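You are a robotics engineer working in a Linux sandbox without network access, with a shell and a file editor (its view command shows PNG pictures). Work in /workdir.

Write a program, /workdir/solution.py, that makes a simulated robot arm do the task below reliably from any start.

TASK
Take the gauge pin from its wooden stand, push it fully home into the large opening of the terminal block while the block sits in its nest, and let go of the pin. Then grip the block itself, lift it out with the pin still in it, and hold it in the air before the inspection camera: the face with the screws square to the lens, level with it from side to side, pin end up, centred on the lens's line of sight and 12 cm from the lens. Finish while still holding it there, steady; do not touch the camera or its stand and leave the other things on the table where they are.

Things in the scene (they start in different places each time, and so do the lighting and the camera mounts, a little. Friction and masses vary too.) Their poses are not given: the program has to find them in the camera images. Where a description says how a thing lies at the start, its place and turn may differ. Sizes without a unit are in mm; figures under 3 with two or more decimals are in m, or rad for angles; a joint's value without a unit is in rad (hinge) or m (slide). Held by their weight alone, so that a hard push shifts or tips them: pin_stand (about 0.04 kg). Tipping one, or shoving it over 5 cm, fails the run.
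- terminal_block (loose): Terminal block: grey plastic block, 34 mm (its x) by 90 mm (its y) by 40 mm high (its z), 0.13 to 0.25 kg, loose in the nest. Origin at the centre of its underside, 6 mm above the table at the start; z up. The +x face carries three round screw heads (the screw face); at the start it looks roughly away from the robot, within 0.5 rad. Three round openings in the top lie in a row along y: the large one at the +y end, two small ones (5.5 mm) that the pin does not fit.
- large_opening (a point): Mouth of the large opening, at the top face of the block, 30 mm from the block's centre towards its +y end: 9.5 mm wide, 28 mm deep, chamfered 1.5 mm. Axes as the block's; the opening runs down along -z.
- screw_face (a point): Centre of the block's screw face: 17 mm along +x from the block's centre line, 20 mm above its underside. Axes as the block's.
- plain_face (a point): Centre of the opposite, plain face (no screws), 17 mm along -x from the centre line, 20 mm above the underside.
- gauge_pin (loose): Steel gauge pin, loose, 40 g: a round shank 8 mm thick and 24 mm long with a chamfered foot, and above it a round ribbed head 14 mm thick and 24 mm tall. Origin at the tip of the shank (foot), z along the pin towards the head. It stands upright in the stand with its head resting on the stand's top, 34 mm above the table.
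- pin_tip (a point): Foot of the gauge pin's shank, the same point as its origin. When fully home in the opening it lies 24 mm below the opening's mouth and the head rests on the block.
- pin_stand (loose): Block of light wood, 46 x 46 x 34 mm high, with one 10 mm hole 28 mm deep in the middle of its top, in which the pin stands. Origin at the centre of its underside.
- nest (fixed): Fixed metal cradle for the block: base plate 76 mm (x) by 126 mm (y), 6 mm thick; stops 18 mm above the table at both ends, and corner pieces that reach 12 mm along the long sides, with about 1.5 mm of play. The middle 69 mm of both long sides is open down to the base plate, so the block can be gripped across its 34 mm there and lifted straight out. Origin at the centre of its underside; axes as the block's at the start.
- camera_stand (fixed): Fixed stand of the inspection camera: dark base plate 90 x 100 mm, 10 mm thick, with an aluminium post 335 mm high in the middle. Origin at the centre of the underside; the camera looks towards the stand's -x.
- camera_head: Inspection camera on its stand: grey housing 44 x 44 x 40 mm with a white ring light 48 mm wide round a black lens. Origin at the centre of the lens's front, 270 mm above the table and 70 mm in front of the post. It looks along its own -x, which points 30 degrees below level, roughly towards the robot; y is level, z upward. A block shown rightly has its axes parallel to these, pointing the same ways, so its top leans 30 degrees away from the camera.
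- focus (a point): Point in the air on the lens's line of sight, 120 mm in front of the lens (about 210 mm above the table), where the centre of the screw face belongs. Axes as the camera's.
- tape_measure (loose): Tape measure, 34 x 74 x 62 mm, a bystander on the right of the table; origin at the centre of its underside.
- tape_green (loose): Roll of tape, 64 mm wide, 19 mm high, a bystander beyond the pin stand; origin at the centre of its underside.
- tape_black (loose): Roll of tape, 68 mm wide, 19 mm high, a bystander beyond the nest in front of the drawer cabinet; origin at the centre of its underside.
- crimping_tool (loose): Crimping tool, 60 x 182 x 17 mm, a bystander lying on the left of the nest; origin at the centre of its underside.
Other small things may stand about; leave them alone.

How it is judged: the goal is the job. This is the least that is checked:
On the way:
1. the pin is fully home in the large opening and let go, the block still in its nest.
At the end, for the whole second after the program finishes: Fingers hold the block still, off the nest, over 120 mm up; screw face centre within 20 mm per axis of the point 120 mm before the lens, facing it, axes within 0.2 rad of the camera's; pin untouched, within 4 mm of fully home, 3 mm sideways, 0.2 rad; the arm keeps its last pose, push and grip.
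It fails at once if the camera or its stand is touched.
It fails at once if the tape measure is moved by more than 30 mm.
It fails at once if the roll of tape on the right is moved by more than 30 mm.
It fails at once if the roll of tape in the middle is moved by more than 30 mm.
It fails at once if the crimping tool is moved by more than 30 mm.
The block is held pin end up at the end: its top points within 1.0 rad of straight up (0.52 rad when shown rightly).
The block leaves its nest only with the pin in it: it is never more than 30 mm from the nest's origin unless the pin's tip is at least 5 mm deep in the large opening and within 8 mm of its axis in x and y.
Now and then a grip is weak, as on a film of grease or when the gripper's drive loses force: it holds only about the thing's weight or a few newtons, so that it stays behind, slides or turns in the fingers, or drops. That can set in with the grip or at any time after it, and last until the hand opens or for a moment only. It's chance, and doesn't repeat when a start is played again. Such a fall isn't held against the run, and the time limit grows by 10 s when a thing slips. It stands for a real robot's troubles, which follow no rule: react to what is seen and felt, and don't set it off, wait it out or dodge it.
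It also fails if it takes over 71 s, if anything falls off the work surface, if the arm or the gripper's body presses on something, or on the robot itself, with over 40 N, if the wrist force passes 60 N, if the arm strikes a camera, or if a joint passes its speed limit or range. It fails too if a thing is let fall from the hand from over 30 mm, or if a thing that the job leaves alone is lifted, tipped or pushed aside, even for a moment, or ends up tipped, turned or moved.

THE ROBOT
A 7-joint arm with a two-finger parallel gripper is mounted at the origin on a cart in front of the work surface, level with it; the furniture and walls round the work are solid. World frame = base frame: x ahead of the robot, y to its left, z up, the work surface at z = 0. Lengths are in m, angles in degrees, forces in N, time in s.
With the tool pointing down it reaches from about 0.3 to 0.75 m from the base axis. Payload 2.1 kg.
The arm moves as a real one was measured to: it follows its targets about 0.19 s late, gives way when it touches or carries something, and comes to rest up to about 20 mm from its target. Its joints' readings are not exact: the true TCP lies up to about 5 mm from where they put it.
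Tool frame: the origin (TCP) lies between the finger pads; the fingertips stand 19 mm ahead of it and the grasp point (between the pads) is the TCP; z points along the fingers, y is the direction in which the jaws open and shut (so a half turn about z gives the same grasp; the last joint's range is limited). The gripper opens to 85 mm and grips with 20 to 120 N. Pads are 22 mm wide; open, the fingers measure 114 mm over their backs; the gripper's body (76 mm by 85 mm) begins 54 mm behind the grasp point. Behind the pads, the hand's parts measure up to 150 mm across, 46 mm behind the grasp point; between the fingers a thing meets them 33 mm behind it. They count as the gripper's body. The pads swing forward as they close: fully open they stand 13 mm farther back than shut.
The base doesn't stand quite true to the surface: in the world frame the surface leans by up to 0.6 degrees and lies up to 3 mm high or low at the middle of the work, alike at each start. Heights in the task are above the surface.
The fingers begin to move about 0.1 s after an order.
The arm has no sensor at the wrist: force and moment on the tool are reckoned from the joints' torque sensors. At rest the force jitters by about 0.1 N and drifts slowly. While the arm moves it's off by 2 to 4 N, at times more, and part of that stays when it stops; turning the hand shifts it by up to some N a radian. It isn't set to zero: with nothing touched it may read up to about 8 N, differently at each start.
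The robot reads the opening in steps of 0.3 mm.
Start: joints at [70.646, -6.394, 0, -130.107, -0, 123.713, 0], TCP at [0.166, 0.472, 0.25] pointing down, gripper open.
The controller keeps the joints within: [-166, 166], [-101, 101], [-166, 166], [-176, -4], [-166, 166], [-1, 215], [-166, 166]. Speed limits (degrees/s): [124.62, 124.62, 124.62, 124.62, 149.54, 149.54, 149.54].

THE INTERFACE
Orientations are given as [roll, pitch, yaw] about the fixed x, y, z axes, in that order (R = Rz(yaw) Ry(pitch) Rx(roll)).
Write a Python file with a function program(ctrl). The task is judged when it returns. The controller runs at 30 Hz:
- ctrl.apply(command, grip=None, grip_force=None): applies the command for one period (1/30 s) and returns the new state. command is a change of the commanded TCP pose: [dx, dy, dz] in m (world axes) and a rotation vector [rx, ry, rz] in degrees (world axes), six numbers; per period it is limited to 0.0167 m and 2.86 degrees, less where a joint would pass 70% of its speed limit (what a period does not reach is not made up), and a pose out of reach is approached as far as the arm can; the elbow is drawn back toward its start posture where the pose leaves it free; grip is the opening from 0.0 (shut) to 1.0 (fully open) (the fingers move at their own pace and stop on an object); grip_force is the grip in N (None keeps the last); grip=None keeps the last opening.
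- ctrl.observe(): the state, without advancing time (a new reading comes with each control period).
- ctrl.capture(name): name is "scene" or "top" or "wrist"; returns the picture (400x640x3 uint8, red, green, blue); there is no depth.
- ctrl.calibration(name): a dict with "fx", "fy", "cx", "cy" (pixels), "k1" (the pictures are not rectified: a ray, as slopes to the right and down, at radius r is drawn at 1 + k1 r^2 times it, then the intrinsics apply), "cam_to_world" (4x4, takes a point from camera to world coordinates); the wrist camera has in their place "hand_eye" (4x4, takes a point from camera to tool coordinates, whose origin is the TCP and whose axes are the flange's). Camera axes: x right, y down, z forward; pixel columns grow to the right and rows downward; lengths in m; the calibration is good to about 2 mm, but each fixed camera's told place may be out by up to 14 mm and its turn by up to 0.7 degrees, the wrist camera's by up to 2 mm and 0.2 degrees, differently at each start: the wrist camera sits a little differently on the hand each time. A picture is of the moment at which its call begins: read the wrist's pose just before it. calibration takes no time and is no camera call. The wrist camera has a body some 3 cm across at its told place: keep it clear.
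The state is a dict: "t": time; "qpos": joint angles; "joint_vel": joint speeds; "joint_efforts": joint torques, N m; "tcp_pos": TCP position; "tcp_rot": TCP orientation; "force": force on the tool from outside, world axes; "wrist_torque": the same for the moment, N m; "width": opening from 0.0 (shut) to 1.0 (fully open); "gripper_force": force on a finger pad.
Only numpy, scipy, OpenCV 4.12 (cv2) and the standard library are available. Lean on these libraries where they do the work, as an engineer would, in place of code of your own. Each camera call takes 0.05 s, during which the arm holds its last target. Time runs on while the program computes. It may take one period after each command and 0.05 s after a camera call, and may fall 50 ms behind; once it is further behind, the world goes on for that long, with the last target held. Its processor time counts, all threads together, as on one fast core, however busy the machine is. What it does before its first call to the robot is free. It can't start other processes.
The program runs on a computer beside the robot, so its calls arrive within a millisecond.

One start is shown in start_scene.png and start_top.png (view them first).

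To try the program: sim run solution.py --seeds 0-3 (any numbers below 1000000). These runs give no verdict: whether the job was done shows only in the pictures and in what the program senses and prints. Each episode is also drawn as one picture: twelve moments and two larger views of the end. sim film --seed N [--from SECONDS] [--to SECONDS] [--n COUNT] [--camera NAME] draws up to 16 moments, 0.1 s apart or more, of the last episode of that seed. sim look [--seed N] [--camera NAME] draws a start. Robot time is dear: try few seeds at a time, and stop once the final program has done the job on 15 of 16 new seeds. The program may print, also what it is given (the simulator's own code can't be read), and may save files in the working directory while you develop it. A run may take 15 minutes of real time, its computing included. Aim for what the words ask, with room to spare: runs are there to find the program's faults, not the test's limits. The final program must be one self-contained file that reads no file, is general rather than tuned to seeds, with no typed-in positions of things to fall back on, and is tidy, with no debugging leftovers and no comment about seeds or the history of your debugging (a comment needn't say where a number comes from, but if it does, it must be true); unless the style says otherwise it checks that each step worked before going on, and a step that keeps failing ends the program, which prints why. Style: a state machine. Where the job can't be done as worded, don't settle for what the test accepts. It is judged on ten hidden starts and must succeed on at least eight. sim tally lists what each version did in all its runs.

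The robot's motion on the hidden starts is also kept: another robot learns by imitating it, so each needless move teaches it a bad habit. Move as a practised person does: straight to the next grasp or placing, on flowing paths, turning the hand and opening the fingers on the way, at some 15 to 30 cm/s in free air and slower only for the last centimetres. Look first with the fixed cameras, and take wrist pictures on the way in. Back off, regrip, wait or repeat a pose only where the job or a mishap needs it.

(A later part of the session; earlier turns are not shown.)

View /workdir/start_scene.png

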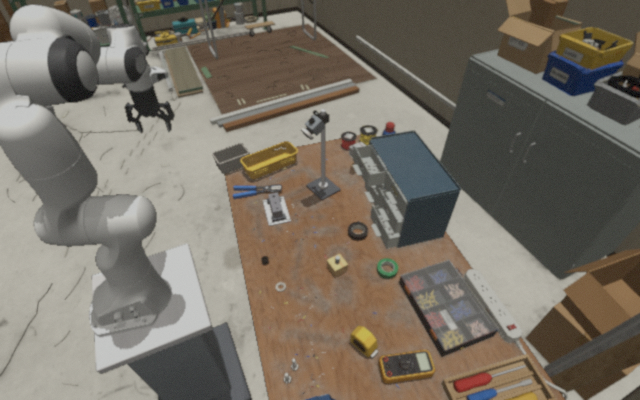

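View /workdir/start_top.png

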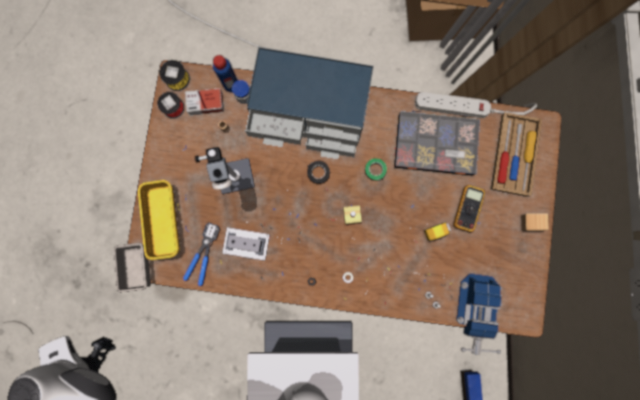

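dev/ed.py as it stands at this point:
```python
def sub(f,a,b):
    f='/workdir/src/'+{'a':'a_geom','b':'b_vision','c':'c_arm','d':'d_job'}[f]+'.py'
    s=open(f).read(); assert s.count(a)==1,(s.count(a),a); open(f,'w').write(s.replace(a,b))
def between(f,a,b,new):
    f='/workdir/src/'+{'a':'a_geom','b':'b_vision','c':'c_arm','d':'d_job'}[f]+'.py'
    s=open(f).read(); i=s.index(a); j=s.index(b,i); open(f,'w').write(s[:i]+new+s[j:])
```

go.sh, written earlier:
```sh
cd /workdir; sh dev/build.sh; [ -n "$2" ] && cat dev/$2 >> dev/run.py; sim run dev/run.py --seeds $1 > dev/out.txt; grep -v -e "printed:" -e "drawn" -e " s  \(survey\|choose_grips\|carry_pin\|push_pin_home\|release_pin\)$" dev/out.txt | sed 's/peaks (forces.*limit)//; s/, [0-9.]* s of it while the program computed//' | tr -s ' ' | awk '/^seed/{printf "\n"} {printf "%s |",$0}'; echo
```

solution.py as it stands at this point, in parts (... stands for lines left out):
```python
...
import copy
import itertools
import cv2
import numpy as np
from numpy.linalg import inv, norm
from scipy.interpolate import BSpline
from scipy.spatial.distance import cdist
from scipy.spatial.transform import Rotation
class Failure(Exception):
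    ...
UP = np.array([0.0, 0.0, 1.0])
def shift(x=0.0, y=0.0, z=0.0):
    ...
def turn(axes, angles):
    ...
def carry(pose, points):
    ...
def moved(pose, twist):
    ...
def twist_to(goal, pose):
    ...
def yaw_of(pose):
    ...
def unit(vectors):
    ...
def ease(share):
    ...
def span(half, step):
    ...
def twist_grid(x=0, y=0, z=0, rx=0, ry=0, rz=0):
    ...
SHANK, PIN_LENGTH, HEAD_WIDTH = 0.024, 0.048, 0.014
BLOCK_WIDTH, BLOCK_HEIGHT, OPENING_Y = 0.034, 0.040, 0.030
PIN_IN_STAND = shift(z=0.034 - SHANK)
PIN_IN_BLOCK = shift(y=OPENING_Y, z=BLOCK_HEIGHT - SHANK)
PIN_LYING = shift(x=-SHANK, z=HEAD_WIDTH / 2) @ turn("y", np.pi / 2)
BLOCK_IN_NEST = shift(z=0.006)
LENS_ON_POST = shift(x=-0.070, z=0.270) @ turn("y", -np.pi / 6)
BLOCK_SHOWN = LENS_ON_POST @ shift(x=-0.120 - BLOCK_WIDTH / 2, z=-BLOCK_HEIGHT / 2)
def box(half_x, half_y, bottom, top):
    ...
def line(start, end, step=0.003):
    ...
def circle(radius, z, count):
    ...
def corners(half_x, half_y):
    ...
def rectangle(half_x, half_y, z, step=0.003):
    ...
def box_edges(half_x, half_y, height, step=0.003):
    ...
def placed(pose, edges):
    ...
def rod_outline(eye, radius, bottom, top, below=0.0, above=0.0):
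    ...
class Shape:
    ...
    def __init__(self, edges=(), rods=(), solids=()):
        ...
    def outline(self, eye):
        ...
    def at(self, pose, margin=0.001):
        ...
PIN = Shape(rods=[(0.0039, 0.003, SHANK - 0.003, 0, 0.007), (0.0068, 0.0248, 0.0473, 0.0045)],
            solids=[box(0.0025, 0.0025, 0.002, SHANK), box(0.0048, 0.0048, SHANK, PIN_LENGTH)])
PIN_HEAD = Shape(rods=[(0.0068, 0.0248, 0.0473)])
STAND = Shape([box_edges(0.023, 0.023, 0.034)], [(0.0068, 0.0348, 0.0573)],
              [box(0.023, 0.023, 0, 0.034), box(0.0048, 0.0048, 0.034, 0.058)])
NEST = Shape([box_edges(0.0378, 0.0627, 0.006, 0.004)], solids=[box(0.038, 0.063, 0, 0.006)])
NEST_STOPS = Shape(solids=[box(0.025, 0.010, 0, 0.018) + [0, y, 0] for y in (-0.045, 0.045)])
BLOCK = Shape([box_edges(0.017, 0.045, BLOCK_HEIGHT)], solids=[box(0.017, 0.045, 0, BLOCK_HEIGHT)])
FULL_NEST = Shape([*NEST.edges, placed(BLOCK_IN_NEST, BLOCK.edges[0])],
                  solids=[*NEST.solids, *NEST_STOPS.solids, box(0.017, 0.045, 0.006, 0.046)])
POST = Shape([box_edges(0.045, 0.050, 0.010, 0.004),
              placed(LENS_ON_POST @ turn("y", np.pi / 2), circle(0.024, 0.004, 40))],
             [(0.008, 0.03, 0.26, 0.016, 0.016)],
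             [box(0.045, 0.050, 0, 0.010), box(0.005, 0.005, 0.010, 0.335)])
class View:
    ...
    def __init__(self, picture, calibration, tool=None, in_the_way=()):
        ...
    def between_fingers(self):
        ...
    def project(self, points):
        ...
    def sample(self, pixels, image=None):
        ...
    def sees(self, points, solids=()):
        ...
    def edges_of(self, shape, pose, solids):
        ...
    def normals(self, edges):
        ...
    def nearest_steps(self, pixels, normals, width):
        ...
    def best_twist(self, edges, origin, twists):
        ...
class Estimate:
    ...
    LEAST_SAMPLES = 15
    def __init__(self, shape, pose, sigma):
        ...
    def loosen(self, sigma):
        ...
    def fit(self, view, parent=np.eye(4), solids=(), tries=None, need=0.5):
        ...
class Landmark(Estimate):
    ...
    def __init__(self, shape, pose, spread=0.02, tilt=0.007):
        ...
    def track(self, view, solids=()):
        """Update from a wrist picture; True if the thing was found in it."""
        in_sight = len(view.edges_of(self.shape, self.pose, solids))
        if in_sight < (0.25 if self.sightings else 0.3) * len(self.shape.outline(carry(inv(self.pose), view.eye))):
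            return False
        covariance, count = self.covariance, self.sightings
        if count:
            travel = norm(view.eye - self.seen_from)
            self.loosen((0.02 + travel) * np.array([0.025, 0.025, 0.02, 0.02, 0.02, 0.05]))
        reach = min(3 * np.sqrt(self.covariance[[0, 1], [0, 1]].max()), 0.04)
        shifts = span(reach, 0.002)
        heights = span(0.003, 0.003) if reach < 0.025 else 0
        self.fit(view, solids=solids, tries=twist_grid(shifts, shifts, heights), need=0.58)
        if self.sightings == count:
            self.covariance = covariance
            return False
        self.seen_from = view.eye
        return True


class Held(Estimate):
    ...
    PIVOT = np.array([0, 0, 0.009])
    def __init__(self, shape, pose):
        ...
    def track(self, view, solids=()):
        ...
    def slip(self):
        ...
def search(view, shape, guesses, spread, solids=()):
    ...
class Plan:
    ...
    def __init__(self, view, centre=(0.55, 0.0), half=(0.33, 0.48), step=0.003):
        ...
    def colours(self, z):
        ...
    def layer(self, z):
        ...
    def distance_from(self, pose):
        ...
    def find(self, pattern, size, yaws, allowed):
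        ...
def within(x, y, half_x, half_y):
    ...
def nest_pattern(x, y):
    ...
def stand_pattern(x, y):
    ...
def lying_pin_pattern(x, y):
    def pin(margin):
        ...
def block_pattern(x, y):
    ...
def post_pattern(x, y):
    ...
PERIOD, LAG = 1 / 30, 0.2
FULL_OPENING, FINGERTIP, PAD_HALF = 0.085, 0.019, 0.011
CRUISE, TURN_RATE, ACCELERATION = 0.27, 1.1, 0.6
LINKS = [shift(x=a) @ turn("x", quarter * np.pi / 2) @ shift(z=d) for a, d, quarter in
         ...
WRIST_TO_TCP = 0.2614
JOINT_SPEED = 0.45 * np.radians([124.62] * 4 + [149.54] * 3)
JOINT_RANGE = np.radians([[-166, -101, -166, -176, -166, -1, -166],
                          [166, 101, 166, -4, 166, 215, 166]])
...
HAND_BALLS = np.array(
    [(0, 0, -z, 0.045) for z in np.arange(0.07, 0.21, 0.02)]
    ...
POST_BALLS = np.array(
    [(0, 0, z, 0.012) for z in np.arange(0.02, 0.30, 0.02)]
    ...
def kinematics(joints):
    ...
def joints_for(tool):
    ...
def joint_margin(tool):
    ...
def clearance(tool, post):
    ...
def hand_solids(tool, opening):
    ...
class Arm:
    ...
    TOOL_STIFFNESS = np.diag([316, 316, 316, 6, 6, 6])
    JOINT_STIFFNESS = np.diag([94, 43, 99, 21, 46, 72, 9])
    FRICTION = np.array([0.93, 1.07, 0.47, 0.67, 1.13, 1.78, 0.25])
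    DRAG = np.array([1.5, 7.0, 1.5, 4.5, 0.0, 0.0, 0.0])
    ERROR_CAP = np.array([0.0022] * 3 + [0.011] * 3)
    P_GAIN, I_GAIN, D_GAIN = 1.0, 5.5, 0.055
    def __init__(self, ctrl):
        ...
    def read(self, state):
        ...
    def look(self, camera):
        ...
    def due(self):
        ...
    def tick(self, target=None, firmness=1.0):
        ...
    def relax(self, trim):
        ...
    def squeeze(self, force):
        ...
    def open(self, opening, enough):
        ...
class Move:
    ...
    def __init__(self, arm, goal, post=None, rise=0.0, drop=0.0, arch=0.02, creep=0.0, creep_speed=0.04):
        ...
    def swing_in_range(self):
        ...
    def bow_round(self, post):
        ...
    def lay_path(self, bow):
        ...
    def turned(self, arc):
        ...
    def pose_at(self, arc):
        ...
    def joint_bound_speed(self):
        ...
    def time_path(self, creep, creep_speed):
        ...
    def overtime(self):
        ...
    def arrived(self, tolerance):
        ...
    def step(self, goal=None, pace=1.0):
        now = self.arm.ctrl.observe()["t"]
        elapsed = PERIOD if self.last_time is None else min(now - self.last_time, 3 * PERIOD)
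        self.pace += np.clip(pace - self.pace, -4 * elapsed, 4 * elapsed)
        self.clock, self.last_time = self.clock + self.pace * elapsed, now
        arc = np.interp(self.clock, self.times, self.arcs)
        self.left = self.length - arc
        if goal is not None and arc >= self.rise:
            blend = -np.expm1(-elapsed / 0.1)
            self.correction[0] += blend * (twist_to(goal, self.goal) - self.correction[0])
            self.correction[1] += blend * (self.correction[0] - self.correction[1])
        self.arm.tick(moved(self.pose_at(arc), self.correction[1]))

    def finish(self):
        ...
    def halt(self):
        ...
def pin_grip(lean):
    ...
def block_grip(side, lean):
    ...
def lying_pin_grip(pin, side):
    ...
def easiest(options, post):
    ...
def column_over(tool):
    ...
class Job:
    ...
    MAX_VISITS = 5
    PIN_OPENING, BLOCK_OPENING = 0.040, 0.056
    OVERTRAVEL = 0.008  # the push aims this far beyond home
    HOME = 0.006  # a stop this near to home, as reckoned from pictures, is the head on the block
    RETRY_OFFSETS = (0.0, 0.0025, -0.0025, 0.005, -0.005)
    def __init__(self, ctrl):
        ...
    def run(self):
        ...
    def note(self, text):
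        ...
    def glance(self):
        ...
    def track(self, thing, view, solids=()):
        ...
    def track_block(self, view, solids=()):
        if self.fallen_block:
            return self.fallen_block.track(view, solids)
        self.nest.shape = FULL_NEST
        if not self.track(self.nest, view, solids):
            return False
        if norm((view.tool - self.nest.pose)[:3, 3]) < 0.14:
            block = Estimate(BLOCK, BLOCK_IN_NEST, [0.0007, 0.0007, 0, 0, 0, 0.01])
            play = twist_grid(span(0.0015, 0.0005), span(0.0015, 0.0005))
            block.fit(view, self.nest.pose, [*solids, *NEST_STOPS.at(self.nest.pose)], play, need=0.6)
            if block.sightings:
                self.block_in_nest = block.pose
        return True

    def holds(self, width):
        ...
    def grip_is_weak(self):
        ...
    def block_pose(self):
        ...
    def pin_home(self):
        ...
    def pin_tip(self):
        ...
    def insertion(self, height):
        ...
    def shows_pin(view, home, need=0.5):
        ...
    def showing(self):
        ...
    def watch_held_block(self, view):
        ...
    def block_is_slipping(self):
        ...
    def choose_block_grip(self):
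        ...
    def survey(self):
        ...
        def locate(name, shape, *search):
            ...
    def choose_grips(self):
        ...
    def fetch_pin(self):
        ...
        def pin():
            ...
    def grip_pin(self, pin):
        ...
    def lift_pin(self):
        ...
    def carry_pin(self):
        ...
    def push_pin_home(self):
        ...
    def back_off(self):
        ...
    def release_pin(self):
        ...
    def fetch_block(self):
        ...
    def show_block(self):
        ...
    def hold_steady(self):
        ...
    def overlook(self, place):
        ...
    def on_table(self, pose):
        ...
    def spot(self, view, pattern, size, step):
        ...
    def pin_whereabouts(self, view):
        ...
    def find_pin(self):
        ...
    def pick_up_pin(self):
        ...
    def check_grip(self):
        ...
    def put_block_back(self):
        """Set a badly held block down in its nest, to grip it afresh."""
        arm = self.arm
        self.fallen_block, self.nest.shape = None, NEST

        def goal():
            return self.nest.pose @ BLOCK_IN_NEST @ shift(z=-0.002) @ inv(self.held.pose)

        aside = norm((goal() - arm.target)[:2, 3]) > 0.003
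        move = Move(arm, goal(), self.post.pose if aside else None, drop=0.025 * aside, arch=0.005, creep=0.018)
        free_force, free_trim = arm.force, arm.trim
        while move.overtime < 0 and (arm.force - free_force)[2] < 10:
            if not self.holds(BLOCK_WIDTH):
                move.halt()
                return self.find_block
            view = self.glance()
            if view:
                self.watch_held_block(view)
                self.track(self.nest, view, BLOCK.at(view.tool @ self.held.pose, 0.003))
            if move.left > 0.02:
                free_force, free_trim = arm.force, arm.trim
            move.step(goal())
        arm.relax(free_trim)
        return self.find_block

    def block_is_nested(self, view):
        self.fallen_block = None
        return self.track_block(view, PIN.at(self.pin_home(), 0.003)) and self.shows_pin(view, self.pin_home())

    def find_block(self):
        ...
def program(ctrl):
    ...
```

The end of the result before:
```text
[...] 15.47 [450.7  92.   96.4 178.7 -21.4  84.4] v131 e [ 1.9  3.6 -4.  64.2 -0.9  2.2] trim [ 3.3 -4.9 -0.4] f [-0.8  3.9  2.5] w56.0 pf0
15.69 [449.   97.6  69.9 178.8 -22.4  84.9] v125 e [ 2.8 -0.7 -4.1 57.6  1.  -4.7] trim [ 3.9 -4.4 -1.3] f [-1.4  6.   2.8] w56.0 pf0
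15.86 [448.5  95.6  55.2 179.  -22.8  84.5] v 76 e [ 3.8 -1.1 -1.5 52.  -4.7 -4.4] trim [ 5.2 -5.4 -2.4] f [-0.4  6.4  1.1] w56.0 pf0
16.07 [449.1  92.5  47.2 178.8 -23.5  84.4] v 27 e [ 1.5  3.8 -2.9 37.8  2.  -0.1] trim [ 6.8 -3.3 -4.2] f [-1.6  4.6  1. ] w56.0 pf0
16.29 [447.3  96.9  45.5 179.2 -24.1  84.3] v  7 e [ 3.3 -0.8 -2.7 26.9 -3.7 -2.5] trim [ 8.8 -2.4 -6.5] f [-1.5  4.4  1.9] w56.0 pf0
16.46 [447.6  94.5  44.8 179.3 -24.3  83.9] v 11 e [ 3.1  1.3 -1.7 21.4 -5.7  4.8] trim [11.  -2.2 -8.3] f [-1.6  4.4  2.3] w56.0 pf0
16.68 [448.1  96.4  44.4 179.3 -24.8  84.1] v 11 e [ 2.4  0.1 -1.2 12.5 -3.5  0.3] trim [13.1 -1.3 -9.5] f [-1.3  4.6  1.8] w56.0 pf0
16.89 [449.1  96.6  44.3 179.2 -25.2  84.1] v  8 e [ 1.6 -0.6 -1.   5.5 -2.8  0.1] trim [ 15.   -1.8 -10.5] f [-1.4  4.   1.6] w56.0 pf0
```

```bash
cd /workdir/dev; python3 - <<'E'
from ed import *
sub('b',"heights), need=0.58)","heights),\n                 need=0.58 if count < 3 else 0.45)")
sub('d',"[0.0007, 0.0007, 0, 0, 0, 0.01])\n            play = twist_grid(span(0.0015, 0.0005), span(0.0015, 0.0005))","[0.0007, 0.0003, 0, 0, 0, 0.01])\n            play = twist_grid(span(0.0015, 0.0005))")
sub('d',"0.003)) and self.shows_pin(view, self.pin_home())","0.003)) and self.shows_pin(view, self.pin_home(), 0.6)")
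sub('d',"arch=0.005, creep=0.018)","arch=0.005,\n                    creep=0.016, creep_speed=0.025)")
sub('d',"(arm.force - free_force)[2] < 10","(arm.force - free_force)[2] < 8")
sub('c',"        self.pace += np.clip(","        pace *= np.clip(2 - norm(self.arm.error[3:]) / 0.025, 0.3, 1)  # ease off if the wrist lags\n        self.pace += np.clip(")
E
cat > inj.py <<'E'

_PLAN=eval(open('/workdir/dev/plan.txt').read())
_S={}
_note=Job.note
def _n(s,t):
    _note(s,t); k=int(abs(s.arm.ctrl.calibration('top')['cam_to_world'][0][3])*1e6); p=_PLAN.get(k)
    if p and t==p[0] and 't' not in _S: _S.update(t=s.arm.time+p[1],d=p[2],w=p[3]); print('INJECT',p)
Job.note=_n
def _on(st): return 't' in _S and 0<st['t']-_S['t']<_S['d']
def _fake(st): return dict(st,gripper_force=5.) if _on(st) and _S['w']==0 else st
def _a(s,u,grip=None,grip_force=None):
    if _on(s.c.observe()) and _S['w']: grip=_S['w']/85
    return _fake(s.c.apply(u,grip=grip,grip_force=grip_force))
_Ctrl.apply=_a; _Ctrl.observe=lambda s:_fake(s.c.observe())
E
echo "{440414:('carry_pin',.7,.3,19),423694:('lift_pin',0,.5,17),434052:('carry_pin',1.0,.3,19),411121:('show_block',1.0,.3,40),409814:('show_block',.55,.3,40),413797:('show_block',1.3,1.,0)}" > plan.txt; sh go.sh 0,2,4,5,8,9,1,138 inj.py
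```

```text

seed 0: ran (25.69 s) | : {'wrist_N': 7.49, 'joint_speed': 0.68} | key 440414 | grip yaw 1.57 lean -0.00 | pin spin 1.57 lean 0.00 | 0.0 s fetch_pin | 5.5 s lift_pin | INJECT ('carry_pin', 0.7, 0.3, 19) | 6.7 s the pin slipped from the fingers | 6.9 s find_pin | 7.3 s pick_up_pin | 10.2 s no firm grip on the pin's head | 10.2 s find_pin | 10.5 s pick_up_pin | 13.2 s lift_pin | home [ 1.6 1.7 -1.5] [-2.8 -0.4 7.6] | 18.5 s fetch_block | 21.5 s show_block | 23.8 s hold_steady | 24.3 s done: block within 2.0 mm and 0.007 rad of its pose before the lens, as measured |
seed 2: ran (21.85 s) | : {'wrist_N': 15.69, 'joint_speed': 0.59} | key 423694 | grip yaw 1.57 lean -0.00 | pin spin 1.57 lean 0.00 | 0.0 s fetch_pin | 5.0 s lift_pin | INJECT ('lift_pin', 0, 0.5, 17) | 5.7 s the pin slipped from the fingers | 6.0 s find_pin | grip yaw 1.57 lean -0.00 | pin spin 1.57 lean 0.00 | 6.3 s fetch_pin | 8.8 s lift_pin | home [ 2.3 -1.2 25.3] [-3.5 -2.6 14.8] | 11.3 s the pin stopped short of home | 11.3 s back_off | home [-0.3 1.3 2.2] [-3.7 2.3 8.1] | 15.8 s fetch_block | 17.3 s show_block | 20.1 s hold_steady | 20.5 s done: block within 1.7 mm and 0.007 rad of its pose before the lens, as measured |
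seed 4: ran (9.42 s) | : {'wrist_N': 2.23, 'joint_speed': 0.46} | key 434052 | grip yaw 1.57 lean -0.00 | pin spin 1.57 lean 0.00 | 0.0 s fetch_pin | 5.8 s lift_pin | INJECT ('carry_pin', 1.0, 0.3, 19) | 7.3 s the pin slipped from the fingers | 7.5 s find_pin | 7.9 s pick_up_pin | Stopped: the pin lies where the hand cannot take it |
seed 5: ran (15.58 s) | : {'wrist_N': 7.27, 'joint_speed': 0.6} | key 411121 | grip yaw 1.57 lean -0.00 | pin spin 1.57 lean 0.00 | 0.0 s fetch_pin | 5.3 s lift_pin | home [ 0.1 -0. 0.9] [-1.1 1. 9.4] | 9.1 s fetch_block | 10.6 s show_block | INJECT ('show_block', 1.0, 0.3, 40) | 12.0 s check_grip | 12.0 s the grip on the block gave way | 12.0 s put_block_back | 12.4 s find_block | Stopped: the block fell and is not seen upright with the pin in it |
seed 8: ran (19.6 s) | : {'wrist_N': 9.94, 'joint_speed': 0.53} | key 409814 | grip yaw 1.57 lean -0.00 | pin spin 1.57 lean -0.15 | 0.0 s fetch_pin | 5.6 s lift_pin | home [0.3 0.7 1.6] [-1.3 -0.3 10.1] | 8.7 s fetch_block | 10.2 s show_block | INJECT ('show_block', 0.55, 0.3, 40) | 11.2 s check_grip | 11.2 s the grip on the block gave way | 11.2 s find_block | 14.2 s fetch_block | 15.7 s show_block | 17.7 s hold_steady | 18.2 s done: block within 0.9 mm and 0.003 rad of its pose before the lens, as measured |
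seed 9: ran (20.41 s) | : {'wrist_N': 8.83, 'joint_speed': 0.5} | key 413797 | grip yaw 1.57 lean -0.00 | pin spin 1.57 lean 0.00 | 0.0 s fetch_pin | 5.4 s lift_pin | home [ 0.8 -0.1 1.1] [-3.5 0.9 7.1] | 9.1 s fetch_block | 10.6 s show_block | INJECT ('show_block', 1.3, 1.0, 0) | 12.2 s check_grip | 12.2 s the grip on the block gave way | 12.2 s put_block_back | 14.9 s find_block | 15.2 s fetch_block | 16.1 s show_block | 18.6 s hold_steady | 19.0 s done: block within 1.2 mm and 0.004 rad of its pose before the lens, as measured |
seed 1: ran (16.16 s) | : {'wrist_N': 12.63, 'joint_speed': 0.53} | key 430251 | grip yaw 1.57 lean -0.00 | pin spin 1.57 lean 0.00 | 0.0 s fetch_pin | 5.4 s lift_pin | home [ 0.7 -0.2 1.9] [-3.3 0.6 7.5] | 9.8 s fetch_block | 11.3 s show_block | 14.4 s hold_steady | 14.8 s done: block within 1.9 mm and 0.009 rad of its pose before the lens, as measured |
seed 138: ran (16.62 s) | : {'wrist_N': 8.48, 'joint_speed': 0.58} | key 425390 | grip yaw -1.57 lean 0.30 | pin spin -1.17 lean -0.30 | 0.0 s fetch_pin | 5.3 s lift_pin | home [ 0.9 0.1 -0.9] [-1.7 0.4 7.3] | 9.3 s fetch_block | 11.7 s show_block | 14.8 s hold_steady | 15.3 s done: block within 0.8 mm and 0.004 rad of its pose before the lens, as measured |8 run |
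```

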